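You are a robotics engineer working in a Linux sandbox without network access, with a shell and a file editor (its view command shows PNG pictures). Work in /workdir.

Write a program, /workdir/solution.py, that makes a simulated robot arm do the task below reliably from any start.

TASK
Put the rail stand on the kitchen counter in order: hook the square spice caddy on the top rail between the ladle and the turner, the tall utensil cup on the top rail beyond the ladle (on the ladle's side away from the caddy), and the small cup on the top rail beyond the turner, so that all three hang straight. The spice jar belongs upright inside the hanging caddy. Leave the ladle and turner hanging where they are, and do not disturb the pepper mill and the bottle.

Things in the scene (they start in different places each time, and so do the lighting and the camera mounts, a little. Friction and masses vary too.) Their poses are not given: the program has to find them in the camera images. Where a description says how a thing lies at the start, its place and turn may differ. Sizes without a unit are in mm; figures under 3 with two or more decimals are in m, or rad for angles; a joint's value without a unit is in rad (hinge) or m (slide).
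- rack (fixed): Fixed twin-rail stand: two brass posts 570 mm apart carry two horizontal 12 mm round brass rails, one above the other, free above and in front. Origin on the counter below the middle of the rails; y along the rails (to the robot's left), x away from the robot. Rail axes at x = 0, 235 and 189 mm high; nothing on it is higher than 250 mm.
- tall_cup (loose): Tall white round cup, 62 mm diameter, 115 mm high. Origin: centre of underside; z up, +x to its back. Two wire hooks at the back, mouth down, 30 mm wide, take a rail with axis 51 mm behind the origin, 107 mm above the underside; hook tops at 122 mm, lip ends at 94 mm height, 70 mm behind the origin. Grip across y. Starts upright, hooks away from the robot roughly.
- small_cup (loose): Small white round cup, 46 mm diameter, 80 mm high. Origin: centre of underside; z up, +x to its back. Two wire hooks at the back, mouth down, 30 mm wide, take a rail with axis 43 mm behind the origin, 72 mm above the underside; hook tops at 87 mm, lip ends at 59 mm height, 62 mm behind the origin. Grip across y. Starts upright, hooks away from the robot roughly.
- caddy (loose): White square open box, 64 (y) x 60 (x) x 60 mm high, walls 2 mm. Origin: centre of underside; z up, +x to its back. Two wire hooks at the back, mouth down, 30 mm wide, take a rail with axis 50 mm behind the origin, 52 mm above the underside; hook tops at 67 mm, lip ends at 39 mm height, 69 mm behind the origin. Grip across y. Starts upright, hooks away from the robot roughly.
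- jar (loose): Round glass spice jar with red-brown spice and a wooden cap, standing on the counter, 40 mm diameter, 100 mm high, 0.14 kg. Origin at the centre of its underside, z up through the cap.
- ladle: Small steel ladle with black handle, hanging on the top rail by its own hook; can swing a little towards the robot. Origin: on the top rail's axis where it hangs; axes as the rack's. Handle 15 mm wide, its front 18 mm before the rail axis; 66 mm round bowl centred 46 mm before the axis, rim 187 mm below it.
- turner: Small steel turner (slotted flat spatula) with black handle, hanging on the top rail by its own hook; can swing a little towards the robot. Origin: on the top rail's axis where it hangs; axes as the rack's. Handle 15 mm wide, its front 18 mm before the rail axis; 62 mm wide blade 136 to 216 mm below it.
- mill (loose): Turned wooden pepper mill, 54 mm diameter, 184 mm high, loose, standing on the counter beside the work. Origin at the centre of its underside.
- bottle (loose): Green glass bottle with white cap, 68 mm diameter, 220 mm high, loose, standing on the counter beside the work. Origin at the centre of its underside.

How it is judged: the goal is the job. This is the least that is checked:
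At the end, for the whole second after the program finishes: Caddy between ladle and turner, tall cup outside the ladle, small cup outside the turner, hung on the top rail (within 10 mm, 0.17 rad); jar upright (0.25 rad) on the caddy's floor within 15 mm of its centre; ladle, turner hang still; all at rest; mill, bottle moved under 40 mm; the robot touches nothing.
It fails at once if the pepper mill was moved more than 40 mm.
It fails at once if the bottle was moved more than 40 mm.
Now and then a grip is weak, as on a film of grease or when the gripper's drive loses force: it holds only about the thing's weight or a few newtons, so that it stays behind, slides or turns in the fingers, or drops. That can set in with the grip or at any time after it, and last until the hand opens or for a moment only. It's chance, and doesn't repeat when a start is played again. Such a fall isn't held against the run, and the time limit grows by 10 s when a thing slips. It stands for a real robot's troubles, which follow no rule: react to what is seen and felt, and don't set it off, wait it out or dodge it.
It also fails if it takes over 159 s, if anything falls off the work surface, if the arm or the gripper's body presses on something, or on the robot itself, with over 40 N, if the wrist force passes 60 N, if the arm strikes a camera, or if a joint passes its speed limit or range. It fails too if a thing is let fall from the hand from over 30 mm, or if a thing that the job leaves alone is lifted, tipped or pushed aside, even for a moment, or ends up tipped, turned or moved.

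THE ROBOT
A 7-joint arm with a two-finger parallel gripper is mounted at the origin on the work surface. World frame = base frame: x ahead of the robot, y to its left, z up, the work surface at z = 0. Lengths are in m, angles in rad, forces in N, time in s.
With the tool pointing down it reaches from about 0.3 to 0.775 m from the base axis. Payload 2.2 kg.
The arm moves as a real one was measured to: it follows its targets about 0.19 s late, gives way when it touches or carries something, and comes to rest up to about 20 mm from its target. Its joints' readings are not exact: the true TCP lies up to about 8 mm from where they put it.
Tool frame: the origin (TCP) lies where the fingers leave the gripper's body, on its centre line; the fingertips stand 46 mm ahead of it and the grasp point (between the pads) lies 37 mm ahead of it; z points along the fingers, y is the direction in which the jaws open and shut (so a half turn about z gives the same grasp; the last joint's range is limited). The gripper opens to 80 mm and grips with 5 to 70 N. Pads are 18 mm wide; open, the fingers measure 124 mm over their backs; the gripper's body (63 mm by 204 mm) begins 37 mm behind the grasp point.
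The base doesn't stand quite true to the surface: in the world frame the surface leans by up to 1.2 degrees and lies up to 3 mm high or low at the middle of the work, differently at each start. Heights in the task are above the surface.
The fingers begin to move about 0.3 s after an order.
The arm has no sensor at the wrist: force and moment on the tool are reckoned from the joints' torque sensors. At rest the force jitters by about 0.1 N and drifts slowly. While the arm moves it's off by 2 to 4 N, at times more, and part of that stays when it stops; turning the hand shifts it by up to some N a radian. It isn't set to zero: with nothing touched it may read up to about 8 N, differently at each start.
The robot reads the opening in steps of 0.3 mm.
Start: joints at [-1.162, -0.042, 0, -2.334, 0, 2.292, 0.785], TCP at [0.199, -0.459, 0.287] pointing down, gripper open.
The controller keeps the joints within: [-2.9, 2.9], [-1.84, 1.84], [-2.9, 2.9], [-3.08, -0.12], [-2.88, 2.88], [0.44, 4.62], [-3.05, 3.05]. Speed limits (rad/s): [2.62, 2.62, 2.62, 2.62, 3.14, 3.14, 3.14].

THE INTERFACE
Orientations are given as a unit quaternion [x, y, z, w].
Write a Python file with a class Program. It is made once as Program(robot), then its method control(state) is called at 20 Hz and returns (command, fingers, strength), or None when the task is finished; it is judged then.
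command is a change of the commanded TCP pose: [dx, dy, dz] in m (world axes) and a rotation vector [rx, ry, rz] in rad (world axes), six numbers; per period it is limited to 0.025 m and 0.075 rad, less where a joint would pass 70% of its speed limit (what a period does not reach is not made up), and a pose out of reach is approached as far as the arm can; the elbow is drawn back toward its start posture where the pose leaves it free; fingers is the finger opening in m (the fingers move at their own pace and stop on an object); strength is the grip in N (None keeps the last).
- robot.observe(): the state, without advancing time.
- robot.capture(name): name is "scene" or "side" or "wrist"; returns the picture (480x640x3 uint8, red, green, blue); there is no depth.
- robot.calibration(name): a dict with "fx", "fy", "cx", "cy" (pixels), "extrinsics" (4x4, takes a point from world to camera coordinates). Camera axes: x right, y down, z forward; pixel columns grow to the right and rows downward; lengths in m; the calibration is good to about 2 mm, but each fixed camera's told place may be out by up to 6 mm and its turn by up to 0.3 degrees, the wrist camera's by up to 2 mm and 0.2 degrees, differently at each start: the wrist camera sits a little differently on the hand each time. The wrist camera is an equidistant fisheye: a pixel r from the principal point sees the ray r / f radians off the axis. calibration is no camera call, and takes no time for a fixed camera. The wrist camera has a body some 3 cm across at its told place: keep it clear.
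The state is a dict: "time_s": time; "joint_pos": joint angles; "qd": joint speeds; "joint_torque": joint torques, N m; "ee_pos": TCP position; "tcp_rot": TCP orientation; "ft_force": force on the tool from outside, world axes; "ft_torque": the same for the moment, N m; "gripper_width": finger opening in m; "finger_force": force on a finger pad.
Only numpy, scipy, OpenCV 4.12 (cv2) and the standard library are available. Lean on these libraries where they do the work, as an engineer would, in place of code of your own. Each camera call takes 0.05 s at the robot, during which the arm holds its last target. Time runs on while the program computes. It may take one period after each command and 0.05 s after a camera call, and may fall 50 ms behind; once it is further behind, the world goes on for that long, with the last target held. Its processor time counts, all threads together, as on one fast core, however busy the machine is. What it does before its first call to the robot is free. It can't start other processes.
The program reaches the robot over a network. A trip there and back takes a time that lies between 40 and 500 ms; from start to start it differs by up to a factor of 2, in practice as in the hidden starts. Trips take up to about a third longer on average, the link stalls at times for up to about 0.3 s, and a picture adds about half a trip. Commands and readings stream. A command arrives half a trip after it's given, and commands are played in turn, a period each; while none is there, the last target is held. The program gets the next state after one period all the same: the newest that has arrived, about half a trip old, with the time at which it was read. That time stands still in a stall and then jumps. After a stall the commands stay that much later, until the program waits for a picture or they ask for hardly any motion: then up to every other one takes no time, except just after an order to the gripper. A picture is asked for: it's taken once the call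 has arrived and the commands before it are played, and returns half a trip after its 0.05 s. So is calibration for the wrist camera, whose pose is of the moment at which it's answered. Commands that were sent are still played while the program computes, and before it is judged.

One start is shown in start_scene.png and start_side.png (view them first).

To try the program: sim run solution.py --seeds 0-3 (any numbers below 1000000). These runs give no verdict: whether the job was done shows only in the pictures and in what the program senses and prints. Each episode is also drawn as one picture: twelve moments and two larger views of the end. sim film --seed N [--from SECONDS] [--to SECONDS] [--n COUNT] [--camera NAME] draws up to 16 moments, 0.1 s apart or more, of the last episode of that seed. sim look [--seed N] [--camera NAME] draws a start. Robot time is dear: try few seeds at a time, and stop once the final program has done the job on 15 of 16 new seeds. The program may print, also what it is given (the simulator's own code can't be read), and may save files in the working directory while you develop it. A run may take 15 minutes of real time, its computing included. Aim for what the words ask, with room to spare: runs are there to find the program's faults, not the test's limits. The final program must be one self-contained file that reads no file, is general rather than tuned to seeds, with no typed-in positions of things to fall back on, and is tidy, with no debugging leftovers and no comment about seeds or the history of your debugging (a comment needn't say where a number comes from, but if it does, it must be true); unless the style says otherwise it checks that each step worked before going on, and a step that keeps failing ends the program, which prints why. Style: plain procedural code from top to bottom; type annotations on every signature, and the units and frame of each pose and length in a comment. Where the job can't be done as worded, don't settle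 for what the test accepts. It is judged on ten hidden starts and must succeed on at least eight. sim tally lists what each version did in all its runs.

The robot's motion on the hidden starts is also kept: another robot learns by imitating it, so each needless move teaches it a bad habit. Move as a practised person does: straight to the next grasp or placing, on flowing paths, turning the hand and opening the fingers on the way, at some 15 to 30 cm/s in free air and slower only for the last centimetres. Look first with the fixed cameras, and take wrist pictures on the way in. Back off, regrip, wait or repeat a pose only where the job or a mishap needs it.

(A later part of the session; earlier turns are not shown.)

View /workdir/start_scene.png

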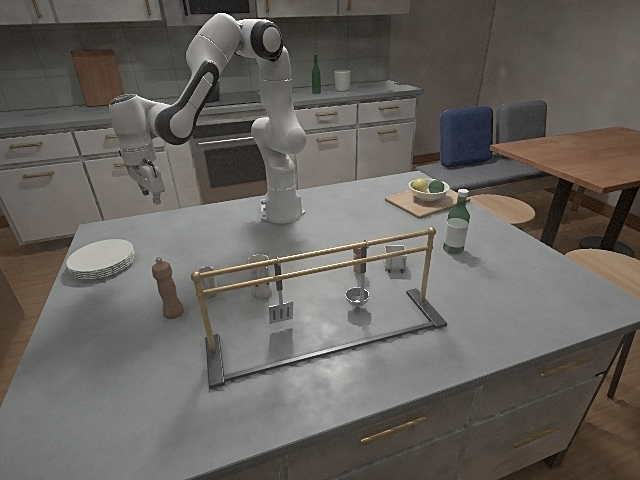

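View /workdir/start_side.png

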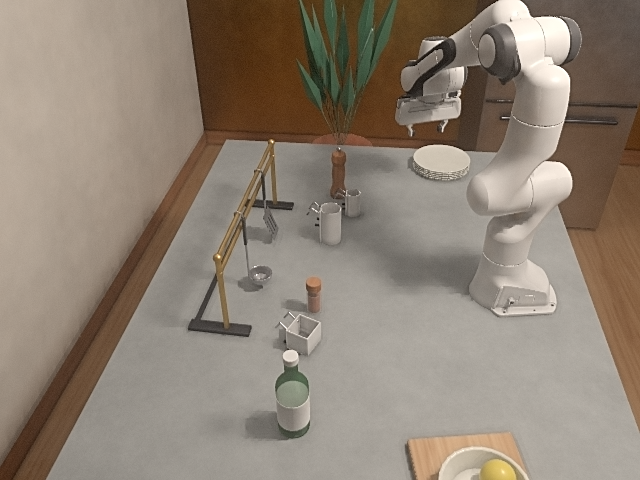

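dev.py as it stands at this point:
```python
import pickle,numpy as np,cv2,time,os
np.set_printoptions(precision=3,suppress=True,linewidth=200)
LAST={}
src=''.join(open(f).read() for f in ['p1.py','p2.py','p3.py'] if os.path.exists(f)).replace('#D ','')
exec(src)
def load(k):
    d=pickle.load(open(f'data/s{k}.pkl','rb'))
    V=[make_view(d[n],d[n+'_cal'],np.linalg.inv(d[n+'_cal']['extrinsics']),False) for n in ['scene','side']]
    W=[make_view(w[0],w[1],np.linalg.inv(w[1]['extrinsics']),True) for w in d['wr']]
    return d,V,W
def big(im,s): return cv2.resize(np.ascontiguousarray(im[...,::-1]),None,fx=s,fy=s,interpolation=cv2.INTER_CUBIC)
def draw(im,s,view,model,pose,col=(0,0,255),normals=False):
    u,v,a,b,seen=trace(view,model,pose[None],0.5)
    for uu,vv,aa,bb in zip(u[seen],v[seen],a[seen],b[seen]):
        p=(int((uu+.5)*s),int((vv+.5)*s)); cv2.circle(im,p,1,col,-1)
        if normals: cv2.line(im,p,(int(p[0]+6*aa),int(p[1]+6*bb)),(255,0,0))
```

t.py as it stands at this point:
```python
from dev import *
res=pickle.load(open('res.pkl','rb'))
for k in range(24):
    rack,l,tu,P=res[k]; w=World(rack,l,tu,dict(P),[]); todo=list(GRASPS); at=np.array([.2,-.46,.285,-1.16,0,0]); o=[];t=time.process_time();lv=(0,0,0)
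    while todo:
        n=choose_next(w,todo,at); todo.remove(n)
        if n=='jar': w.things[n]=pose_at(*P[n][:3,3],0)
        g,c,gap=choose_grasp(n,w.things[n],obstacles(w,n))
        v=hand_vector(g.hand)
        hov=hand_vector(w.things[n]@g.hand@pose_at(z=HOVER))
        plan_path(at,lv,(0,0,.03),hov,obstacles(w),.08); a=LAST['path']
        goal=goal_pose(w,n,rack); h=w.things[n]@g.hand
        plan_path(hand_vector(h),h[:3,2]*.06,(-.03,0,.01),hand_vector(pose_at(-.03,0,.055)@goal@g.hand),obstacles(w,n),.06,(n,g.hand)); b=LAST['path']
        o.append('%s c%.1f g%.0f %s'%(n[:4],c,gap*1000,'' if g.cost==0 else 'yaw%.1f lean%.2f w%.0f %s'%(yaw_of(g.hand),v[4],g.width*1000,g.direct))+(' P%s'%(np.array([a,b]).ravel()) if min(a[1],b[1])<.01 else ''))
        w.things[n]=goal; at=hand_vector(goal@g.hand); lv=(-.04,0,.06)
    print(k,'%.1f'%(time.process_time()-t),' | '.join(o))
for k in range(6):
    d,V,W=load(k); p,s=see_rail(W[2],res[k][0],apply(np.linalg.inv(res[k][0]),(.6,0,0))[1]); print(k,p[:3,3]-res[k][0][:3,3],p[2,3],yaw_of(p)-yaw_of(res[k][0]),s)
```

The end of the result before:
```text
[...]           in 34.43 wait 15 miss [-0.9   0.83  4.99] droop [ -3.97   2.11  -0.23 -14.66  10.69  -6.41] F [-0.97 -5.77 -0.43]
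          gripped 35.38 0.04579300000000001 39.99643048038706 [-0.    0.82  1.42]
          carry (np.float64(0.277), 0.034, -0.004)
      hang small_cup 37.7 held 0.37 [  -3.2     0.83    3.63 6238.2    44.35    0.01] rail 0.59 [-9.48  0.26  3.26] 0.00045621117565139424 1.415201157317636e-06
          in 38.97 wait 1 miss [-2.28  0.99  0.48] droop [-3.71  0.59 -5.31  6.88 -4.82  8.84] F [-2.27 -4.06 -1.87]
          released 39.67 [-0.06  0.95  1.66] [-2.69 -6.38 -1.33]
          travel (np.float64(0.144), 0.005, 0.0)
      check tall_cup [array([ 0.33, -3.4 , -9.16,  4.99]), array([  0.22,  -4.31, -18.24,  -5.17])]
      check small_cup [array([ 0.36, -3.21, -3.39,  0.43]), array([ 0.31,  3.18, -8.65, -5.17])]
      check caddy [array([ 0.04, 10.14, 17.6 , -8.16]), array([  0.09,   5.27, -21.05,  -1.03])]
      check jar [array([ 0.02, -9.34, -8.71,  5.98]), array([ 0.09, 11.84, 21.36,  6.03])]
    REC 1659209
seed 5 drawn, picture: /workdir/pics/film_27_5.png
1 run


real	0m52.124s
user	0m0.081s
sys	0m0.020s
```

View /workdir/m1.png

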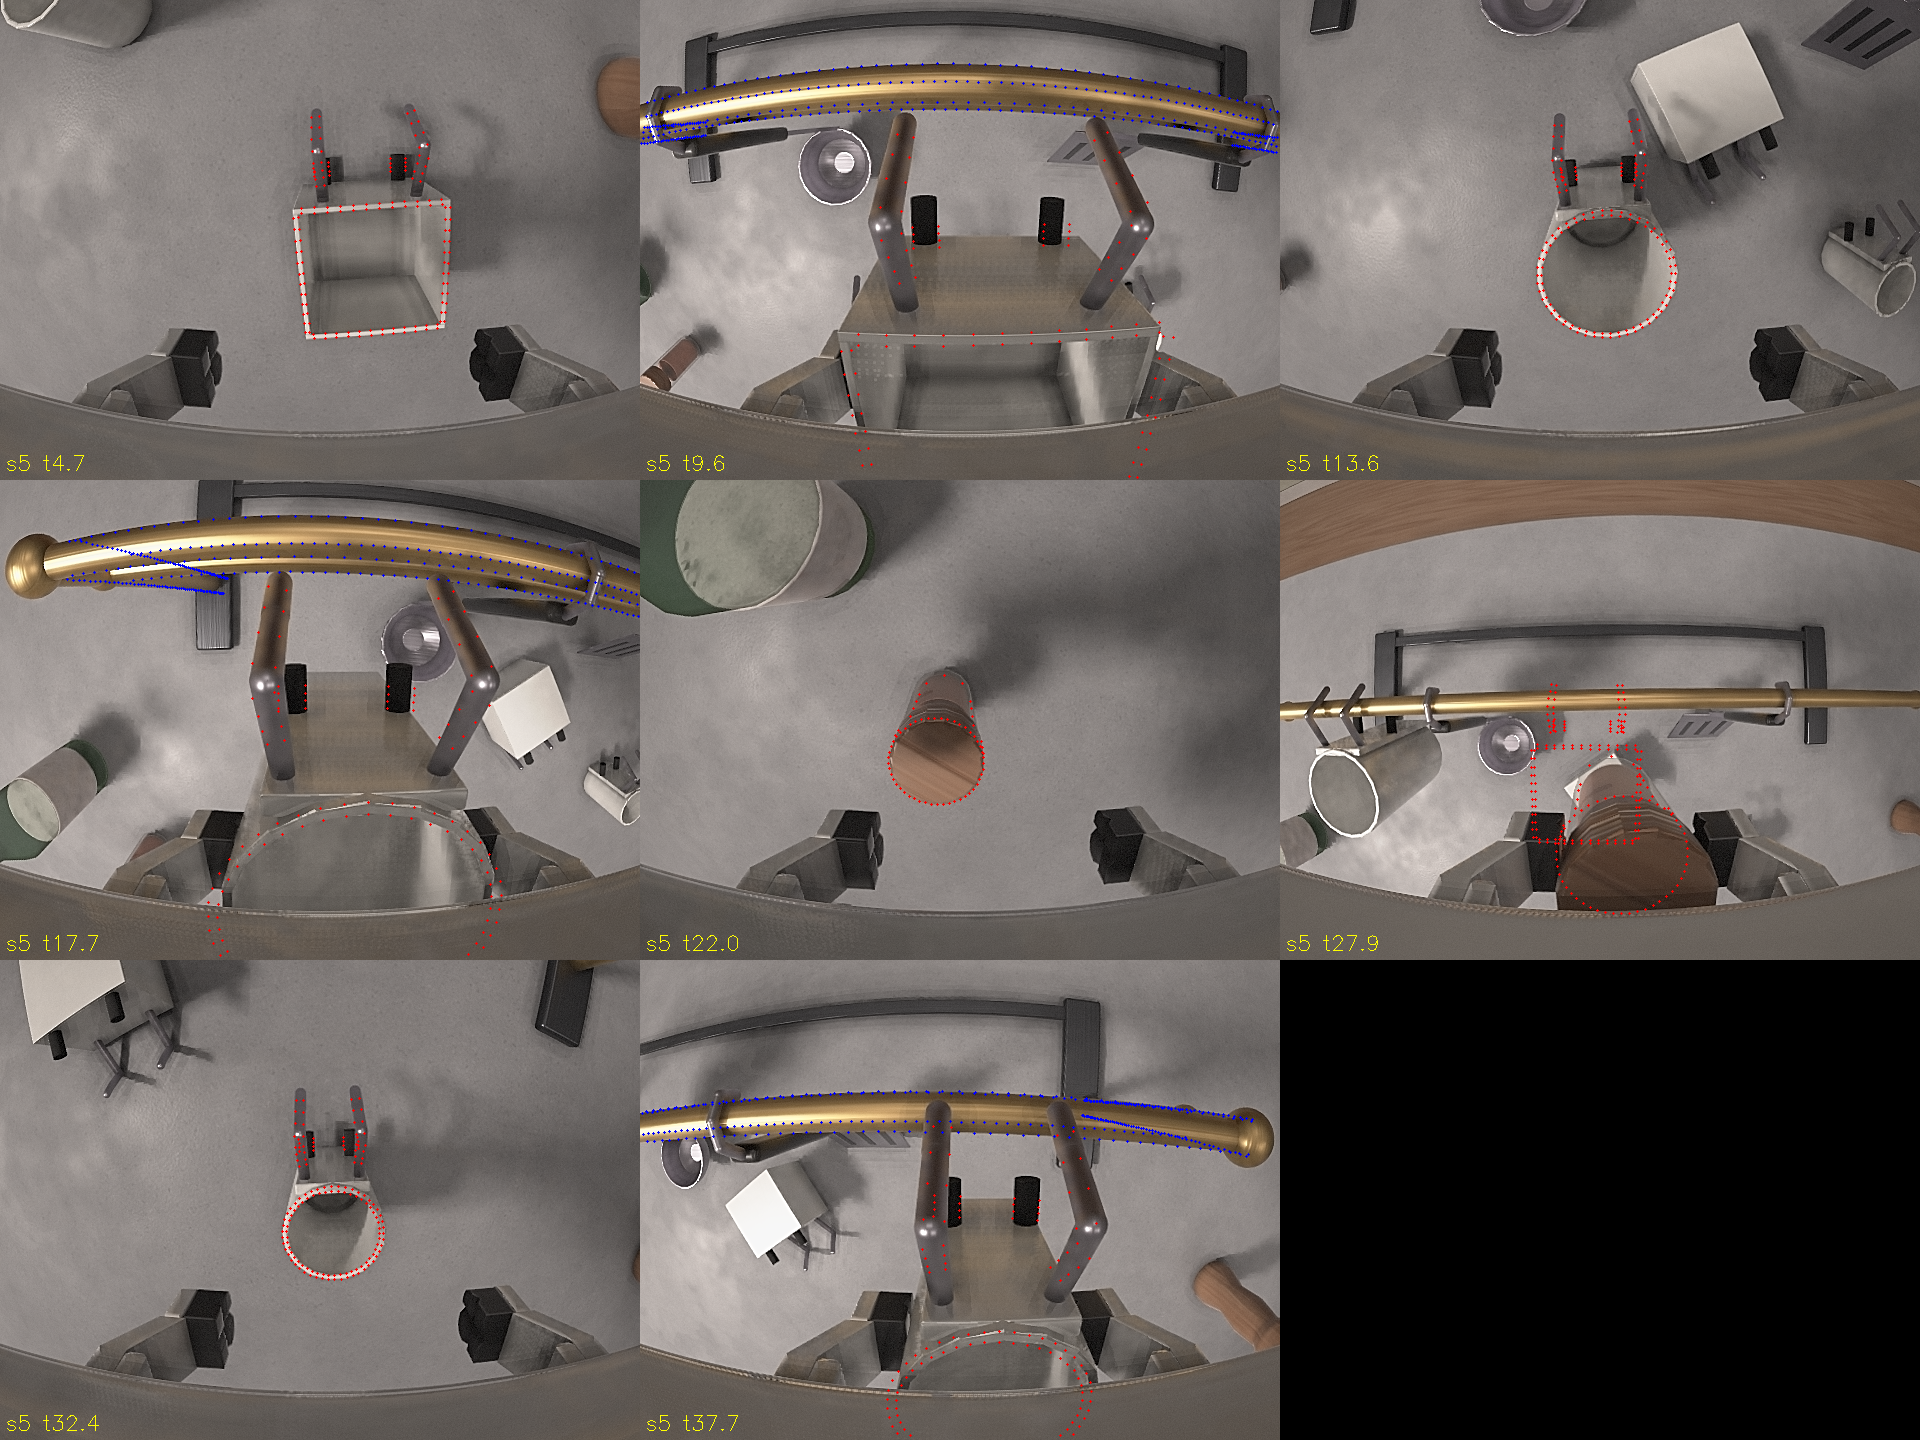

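```bash
cd /workdir; cat > t.py <<'E'
from dev import *
R=pickle.load(open(f'rec/s5.pkl','rb'))
ims=[]
for i,cam,name,pose,rack in R['show']:
    if rack is None: continue
    im=big(R['pics'][i][1],3)[240:1380,540:1620].copy()
    im=np.clip(im*1.5,0,255).astype('u1')
    ims.append(cv2.resize(im,None,fx=.85,fy=.85))
i=[s[0] for s in R['show'] if s[2]=='jar'][1]
ims.append(cv2.resize(np.clip(big(R['pics'][i][1],3)[240:1380,540:1620]*1.5,0,255).astype('u1'),None,fx=.85,fy=.85))
cv2.imwrite('m1.png',np.vstack([np.hstack(ims[:2]),np.hstack(ims[2:])]))
for st,w,s,f in R['log']:
    if 9.5<st['time_s']<11.6 or 17.6<st['time_s']<19.7 : print(round(st['time_s'],2),w[:3]*1000,(st['ee_pos']-w[:3])*1000,(st['ee_pos']-s[:3])*1000,st['ft_force'],f,round(st['gripper_width'],4),round(st['finger_force']))
E
python3 t.py | cut -c1-170
```

View /workdir/m1.png

```text
9.74 [632.502  -5.212 306.285] [ 0.441 -3.274 -6.621] [-3.249 -1.25  -8.284] [-0.826 -5.44  -2.247] 0.0 0.0638 40
9.8 [633.79   -5.174 304.78 ] [-0.784 -3.033 -5.001] [-5.52  -1.337 -6.035] [-0.561 -5.16  -1.998] 0.0 0.0638 40
9.84 [635.505  -5.122 302.719] [-2.474 -2.964 -2.894] [-7.886 -1.524 -3.546] [-0.963 -4.985 -2.096] 0.0 0.0638 40
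9.9 [637.402  -5.066 300.357] [-4.355 -2.977 -0.5  ] [-9.997 -1.731 -1.131] [-1.021 -5.026 -2.03 ] 0.0 0.0638 40
9.95 [639.285  -5.01  297.912] [-6.218 -3.061  1.966] [-11.757  -1.979   1.056] [-0.722 -5.26  -2.376] 0.0 0.0638 40
10.0 [641.134  -4.955 295.396] [-7.995 -3.186  4.557] [-13.453  -2.229   3.532] [-0.683 -5.381 -2.649] 0.0 0.0638 40
10.06 [642.946  -4.901 292.8  ] [-9.682 -3.274  7.273] [-15.103  -2.414   6.282] [-0.408 -5.609 -2.55 ] 0.0 0.0638 40
10.1 [644.713  -4.848 290.116] [-11.389  -3.303   9.978] [-16.81   -2.527   9.121] [-0.354 -5.439 -2.978] 0.0 0.0638 40
10.14 [646.428  -4.798 287.336] [-12.846  -3.246  12.691] [-18.295  -2.548  12.049] [-0.369 -5.209 -3.834] 0.0 0.0638 40
10.2 [648.08   -4.749 284.446] [-13.116  -2.986  15.258] [-18.563  -2.352  14.898] [-1.6   -5.457 -1.292] 0.0 0.0638 40
10.25 [649.659  -4.703 281.438] [-12.911  -2.662  17.487] [-18.311  -2.079  17.459] [-2.634 -5.843 -3.278] 0.0 0.0638 40
10.3 [651.149  -4.66  278.299] [-12.339  -2.304  19.282] [-17.639  -1.759  19.617] [-0.426 -6.609 -2.686] 0.0 0.0638 40
10.36 [652.534  -4.621 275.019] [-11.106  -1.908  20.309] [-16.232  -1.385  21.012] [-1.719 -5.718 -2.148] 0.0 0.0638 40
10.4 [653.794  -4.586 271.594] [-10.41   -1.688  21.738] [-15.315  -1.183  22.822] [-2.058 -5.7   -2.265] 0.0 0.0638 40
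10.44 [654.908  -4.556 268.024] [-9.53  -1.52  23.051] [-14.164  -1.027  24.516] [-2.643 -3.733 -1.949] 0.0 0.0638 40
10.5 [655.861  -4.533 264.319] [-7.691 -1.385 23.261] [-11.985  -0.901  25.059] [-1.856 -3.433 -3.682] 0.0 0.0638 40
10.56 [656.641  -4.517 260.504] [-5.764 -1.335 23.278] [-9.667 -0.861 25.33 ] [-2.307 -6.424 -2.024] 0.0 0.0638 40
10.6 [657.235  -4.507 256.76 ] [-4.554 -1.325 24.146] [-8.03  -0.862 26.111] [-2.126 -6.198 -2.734] 0.0 0.0638 40
10.66 [657.655  -4.504 253.336] [-2.755 -1.322 23.326] [-5.809 -0.873 24.702] [-1.398 -6.43  -1.757] 0.0 0.0638 40
10.71 [657.944  -4.504 250.43 ] [-1.456 -1.315 22.417] [-4.159 -0.887 22.813] [-1.215 -6.14  -1.87 ] 0.0 0.0638 40
10.72 [658.149  -4.507 248.045] [-1.198 -1.312 23.503] [-3.665 -0.91  22.982] [-0.552 -7.753 -2.015] 0.0 0.0638 40
10.8 [658.306  -4.51  246.091] [ 0.339 -1.277 19.452] [-1.931 -0.906 18.114] [-2.822 -4.535 -0.438] 0.0 0.0638 40
10.85 [658.306  -4.51  246.091] [ 0.998 -1.234 15.499] [-0.975 -0.868 10.447] [-16.771  -5.099  15.252] 0.08 0.0638 40
10.9 [658.306  -4.51  246.091] [ 0.846 -1.168 14.68 ] [-1.126 -0.802  9.629] [-10.104  -6.264   9.149] 0.08 0.0638 40
10.94 [658.306  -4.51  246.091] [ 0.909 -1.123 14.827] [-1.064 -0.757  9.775] [-10.082  -6.235   8.173] 0.08 0.0638 40
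11.0 [658.306  -4.51  246.091] [ 0.884 -1.041 14.615] [-1.089 -0.675  9.563] [-11.434  -5.884   9.601] 0.08 0.0638 40
11.05 [658.306  -4.51  246.091] [ 0.855 -0.991 14.542] [-1.117 -0.625  9.49 ] [-11.173  -6.005  10.657] 0.08 0.0638 40
11.1 [658.306  -4.51  246.091] [ 0.809 -0.931 14.494] [-1.164 -0.565  9.442] [-10.647  -5.763   9.758] 0.08 0.0638 40
11.15 [658.306  -4.51  246.091] [ 0.82  -0.895 14.604] [-1.152 -0.529  9.553] [-9.978 -5.815  7.78 ] 0.08 0.0638 40
11.18 [658.306  -4.51  246.091] [ 0.823 -0.868 14.623] [-1.15  -0.501  9.571] [-9.797 -5.846  7.734] 0.08 0.0638 40
11.25 [658.306  -4.51  246.091] [ 0.833 -0.817 14.621] [-1.139 -0.45   9.57 ] [-9.598 -6.092  8.409] 0.08 0.0638 40
11.28 [658.306  -4.51  246.091] [ 0.837 -0.794 14.624] [-1.136 -0.428  9.572] [-9.765 -5.892  8.16 ] 0.08 0.0638 40
11.35 [658.306  -4.51  246.091] [ 1.198 -0.773 14.125] [-0.774 -0.407  9.073] [-1.065 -5.458 -1.847] 0.08 0.066 0
11.41 [658.306  -4.51  246.091] [ 1.672 -0.918 12.047] [-0.301 -0.552  6.996] [-1.657 -4.41  -1.291] 0.08 0.0706 0
11.44 [658.227  -4.505 246.648] [ 1.934 -1.046  9.998] [ 0.112 -0.687  3.888] [-1.456 -4.737 -0.113] 0.08 0.0739 0
11.5 [658.034  -4.496 248.003] [ 2.4   -1.267  6.094] [ 0.794 -0.919 -1.532] [-3.633 -6.046 -1.467] 0.08 0.0782 0
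11.55 [657.645  -4.476 250.734] [ 2.985 -1.449  1.576] [ 1.752 -1.12  -8.665] [-1.149 -5.051 -0.406] 0.08 0.0794 0
17.88 [636.246 180.117 301.293] [-1.265 -0.275 -5.326] [-4.168 -0.363 -9.606] [-1.734 -5.882 -4.86 ] 0.0 0.0622 40
17.93 [637.996 180.01  299.908] [-2.937 -0.15  -3.766] [-7.46  -0.172 -7.349] [-1.472 -5.421 -4.87 ] 0.0 0.0622 40
17.97 [640.323 179.868 297.977] [-5.23  -0.005 -1.758] [-10.835   0.013  -4.828] [-1.495 -5.098 -5.039] 0.0 0.0622 40
18.03 [642.871 179.712 295.725] [-7.753  0.162  0.555] [-13.766   0.183  -2.33 ] [-1.264 -5.373 -5.071] 0.0 0.0622 40
18.08 [645.376 179.559 293.341] [-10.255   0.316   2.968] [-16.2     0.316  -0.004] [-1.172 -5.722 -5.338] 0.0 0.0622 40
18.14 [647.806 179.411 290.83 ] [-12.623   0.457   5.638] [-18.487   0.438   2.727] [-1.698 -5.724 -4.853] 0.0 0.0622 40
18.18 [650.143 179.268 288.177] [-14.817   0.557   8.469] [-20.617   0.522   5.762] [-2.481 -5.336 -4.506] 0.0 0.0622 40
18.23 [652.368 179.132 285.369] [-16.469   0.436  11.565] [-22.203   0.375   9.17 ] [-2.641 -5.976 -3.266] 0.0 0.0622 40
18.28 [654.458 179.005 282.392] [-17.648   0.133  14.505] [-23.299   0.03   12.506] [-2.787 -5.182 -2.87 ] 0.0 0.0622 40
18.34 [656.384 178.888 279.235] [-18.079  -0.45   16.993] [-23.602  -0.621  15.437] [-2.208 -4.322 -2.115] 0.0 0.0622 40
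18.37 [658.116 178.784 275.895] [-18.987  -0.655  19.833] [-24.355  -0.9    18.767] [-2.672 -4.349 -3.   ] 0.0 0.0622 40
18.43 [659.626 178.694 272.38 ] [-18.18   -1.19   21.618] [-23.312  -1.525  21.024] [-1.633 -5.238 -2.744] 0.0 0.0622 40
18.48 [660.891 178.619 268.707] [-16.808  -1.597  22.769] [-21.632  -2.033  22.591] [-1.967 -6.536 -2.86 ] 0.0 0.0622 40
18.51 [661.906 178.561 264.908] [-16.661  -1.709  25.258] [-21.185  -2.242  25.469] [-2.503 -6.51  -1.638] 0.0 0.0622 40
18.58 [662.672 178.519 261.091] [-13.975  -2.077  24.433] [-18.146  -2.713  24.759] [-1.101 -4.077 -2.054] 0.0 0.0622 40
18.64 [663.207 178.492 257.512] [-11.984  -2.248  23.832] [-15.81   -2.984  23.745] [-2.899 -6.117 -2.116] 0.0 0.0622 40
18.68 [663.564 178.475 254.388] [-10.679  -2.305  23.745] [-14.264  -3.131  22.834] [-2.518 -5.771 -2.598] 0.0 0.0622 40
18.73 [663.805 178.466 251.816] [-9.128 -2.305 22.282] [-12.578  -3.209  20.342] [-1.474 -5.674 -3.141] 0.0 0.0622 40
18.77 [663.981 178.46  249.708] [-8.004 -2.257 20.916] [-11.417  -3.23   18.12 ] [-1.28  -6.374 -2.83 ] 0.0 0.0622 40
18.84 [664.119 178.456 247.981] [-6.239 -2.111 17.116] [-9.647 -3.149 13.56 ] [-0.851 -5.019 -1.332] 0.0 0.0622 40
18.86 [664.231 178.453 246.568] [-5.71  -2.061 17.349] [-9.157 -3.168 13.251] [ 0.724 -5.483 -1.09 ] 0.0 0.0622 40
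18.91 [664.304 178.451 245.664] [-3.822 -1.972 15.217] [-7.24  -3.157 10.224] [-0.005 -4.96   1.753] 0.0 0.0622 40
18.98 [664.304 178.451 245.664] [-3.281 -1.78  13.689] [-6.56  -2.969  6.978] [-7.556 -6.994  6.79 ] 0.08 0.0622 40
19.04 [664.304 178.451 245.664] [-3.225 -1.641 13.822] [-6.504 -2.83   7.111] [-8.459 -7.424  7.172] 0.08 0.0622 40
19.07 [664.304 178.451 245.664] [-3.233 -1.608 13.824] [-6.512 -2.797  7.114] [-8.477 -7.389  7.076] 0.08 0.0622 40
19.13 [664.304 178.451 245.664] [-3.244 -1.565 13.818] [-6.523 -2.753  7.108] [-8.369 -7.217  7.064] 0.08 0.0622 40
19.18 [664.304 178.451 245.664] [-3.256 -1.524 13.81 ] [-6.535 -2.713  7.1  ] [-8.726 -6.744  7.228] 0.08 0.0622 40
19.24 [664.304 178.451 245.664] [-3.265 -1.488 13.809] [-6.544 -2.677  7.098] [-8.445 -6.468  7.171] 0.08 0.0622 40
19.29 [664.304 178.451 245.664] [-3.276 -1.456 13.805] [-6.555 -2.645  7.095] [-8.304 -6.822  7.2  ] 0.08 0.0622 40
19.33 [664.304 178.451 245.664] [-3.28  -1.437 13.804] [-6.559 -2.625  7.094] [-8.161 -6.827  7.289] 0.08 0.0622 40
19.38 [664.304 178.451 245.664] [-3.282 -1.432 13.802] [-6.561 -2.621  7.091] [-7.953 -6.545  7.313] 0.08 0.0622 40
19.43 [664.304 178.451 245.664] [-3.285 -1.422 13.801] [-6.564 -2.611  7.091] [-7.733 -6.823  7.403] 0.08 0.0622 40
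19.48 [664.304 178.451 245.664] [-3.208 -1.275 13.724] [-6.487 -2.464  7.014] [-2.44  -5.879  2.351] 0.08 0.064 0
19.52 [664.304 178.451 245.664] [-2.938 -1.03  13.166] [-6.218 -2.218  6.456] [-1.894 -6.483  1.241] 0.08 0.0663 0
19.58 [664.247 178.457 246.223] [-2.419 -0.677 10.375] [-5.588 -1.878  2.602] [-0.853 -5.381  1.438] 0.08 0.0724 0
19.64 [664.106 178.473 247.584] [-2.001 -0.528  6.67 ] [-5.014 -1.746 -2.626] [ 0.064 -4.856  0.537] 0.08 0.0774 0
19.68 [663.769 178.521 250.322] [-1.545 -0.539  2.688] [-4.184 -1.82  -9.224] [-1.085 -5.532  0.049] 0.08 0.0787 0
```

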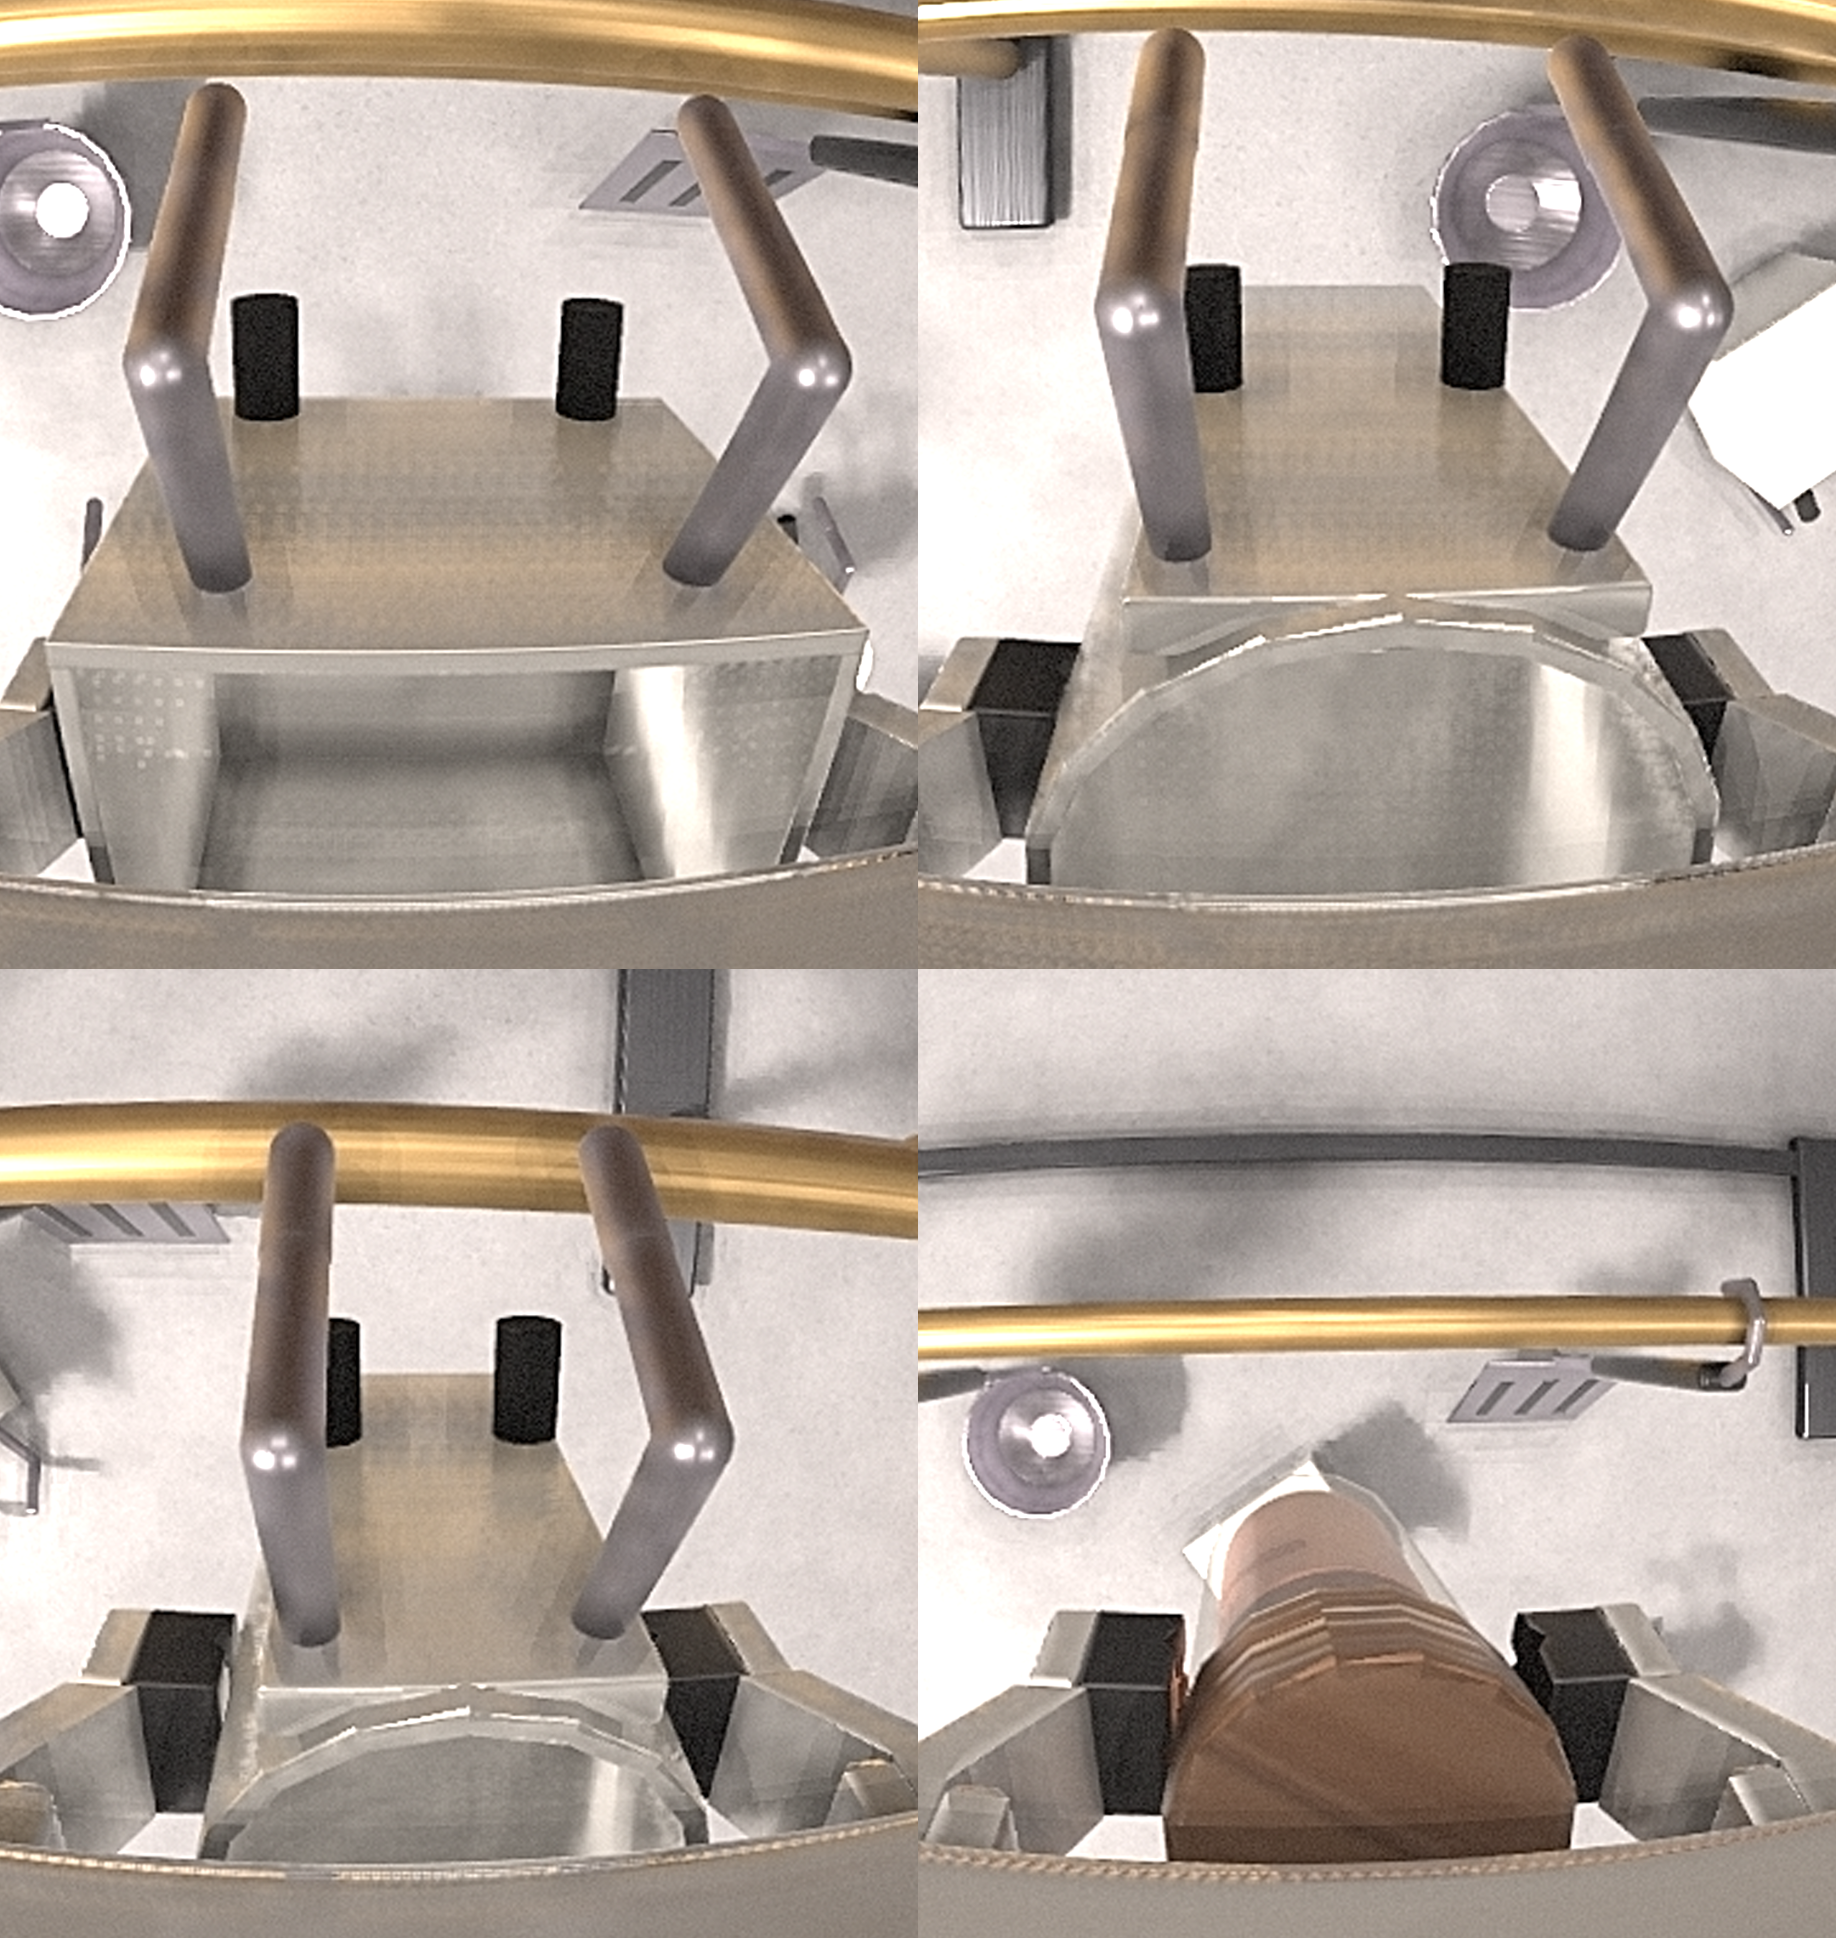

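```bash
cd /workdir; cat > t.py <<'E'
from dev import *
np.set_printoptions(precision=2)
R=pickle.load(open(f'rec/s5.pkl','rb'))
S={s[2]:s for s in R['show'] if s[4] is not None}
K={'caddy':dict(o=(0,0),ap=[(167,360),(808,365)],lip=[(217,112),(707,123)],root=[(221,573),(694,568)],be=[(265,301),(591,305)],br=[(267,408),(586,409)],top=[(48,642),(866,630)],bot=[None,(662,400)]),
'tall_cup':dict(o=(918,0),ap=[(1140,305),(1690,305)],lip=[(1172,60),(1580,65)],root=[(1181,540),(1580,535)],be=[(1208,271),(1477,269)],br=[None,(1476,378)],top=[(1125,601),(1648,585)],bot=[None,(1425,286)]),
'small_cup':dict(o=(0,969),ap=[(285,1445),(691,1440)],lip=[(302,1152),(610,1156)],root=[(308,1628),(600,1622)],be=[None,(528,1323)],br=[None,(527,1434)],top=[(262,1688),(662,1672)],bot=[None,None])}
names=list(K); V={n:make_view(R['pics'][S[n][0]][1],R['wrist'],S[n][1],True) for n in names}
def res(p):
    r=[]; lx,lz,rz,bz,px,pz,bex=p[:7]/1000
    for j,n in enumerate(names):
        q=p[7+9*j:16+9*j]/1000; hy,by,pw=q[6:]
        H=hand_pose(R['pics'][S[n][0]][2]); P=H@pose_at(z=-.012)@pose_at(*q[:6])@pose_at(SEAT[n][0],0,-.008)
        X=-.02 if n=='caddy' else px; Z=.008 if n=='caddy' else pz
        if n=='caddy': r.append((pw-.032)*1e4)
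        M=dict(ap=(0,hy,.013),lip=(lx,hy,lz),root=(X,hy,rz+(X+.02)*(.013-rz)/.02),be=(bex,by,bz),br=(X,by,bz),top=(X,pw,Z),bot=(X,pw,-SEAT[n][2]))
        for k,m in M.items():
            for s,uv in zip((1,-1),K[n][k]):
                if uv is None: continue
                u,v=to_pixels(V[n],*apply(np.linalg.inv(V[n].camera)@P,np.array(m)*(1,s,1)))
                r+=[u-(((uv[0]-K[n]['o'][0])/.85+540)/3-.33),v-(((uv[1]-K[n]['o'][1])/.85+240)/3-.33)]
        r+=list(q[:6]*1000/np.array([4,4,4,40,30,30]))
    r.append((bz+.046)*1000)
    return np.array(r)
p0=np.r_[19,-13,-13,-46,-20,8,-6,np.ravel([[0]*6+[HOOK_Y[n]*1000]*2+[32] for n in names])]
o=optimize.least_squares(res,p0); print('lip x z, root z, bump z, plate x z, bump end',o.x[:7]); print(o.x[7:].reshape(3,9)); print(res(o.x))
E
python3 t.py
```

```text
Traceback (most recent call last):
  File "/workdir/t.py", line 26, in <module>
    o=optimize.least_squares(res,p0); print('lip x z, root z, bump z, plate x z, bump end',o.x[:7]); print(o.x[7:].reshape(3,9)); print(res(o.x))
  File "/workdir/t.py", line 13, in res
    H=hand_pose(R['pics'][S[n][0]][2]); P=H@pose_at(z=-.012)@pose_at(*q[:6])@pose_at(SEAT[n][0],0,-.008)
      ^^^^^^^^^
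NameError: name 'hand_pose' is not defined
```

```bash
cd /workdir; sed -i "s/'p3.py'\]/'p3.py','p4.py']/" dev.py; python3 t.py
```

```text
lip x z, root z, bump z, plate x z, bump end [ 15.11  -8.64  -1.29 -46.95 -21.21   6.53  -7.06]
[[ 2.31 -0.35  1.06 -0.74 25.51 -3.81 19.28 19.91 31.55]
 [ 5.55 -0.75  1.85 12.84 11.55  2.03 15.64 16.07 18.57]
 [ 3.97 -0.06  3.35  7.88 27.72  4.47 11.81 13.11 14.73]]
[-4.46  0.56  4.42  0.04  4.13  0.5   0.61 -0.81  0.93 -0.5   0.02  1.45  0.33 -0.17  1.56  0.16  1.   -0.01 -0.02 -0.39 -0.04 -4.64 -6.82  4.48 -6.39 -0.58 -0.64  0.58 -0.09  0.26 -0.02  0.85 -0.13
 -0.91  1.61 -1.23  1.34  0.19 -1.24  0.56 -0.87 -0.04  1.06 -0.2  -0.33  0.27 -1.32  0.85 -1.04 -0.53  0.97  0.84 -1.7   1.36 -0.9  -1.1   2.41  1.39 -0.19  0.46  0.32  0.39  0.07  0.13 -0.04 -0.05
 -0.3  -0.34  0.52  0.09  0.07  0.03 -0.59 -0.27 -1.09  0.77 -0.08 -0.8  -0.17  0.14  0.11  0.27  1.49  0.99 -0.01  0.84  0.2   0.92  0.15 -0.95]
```

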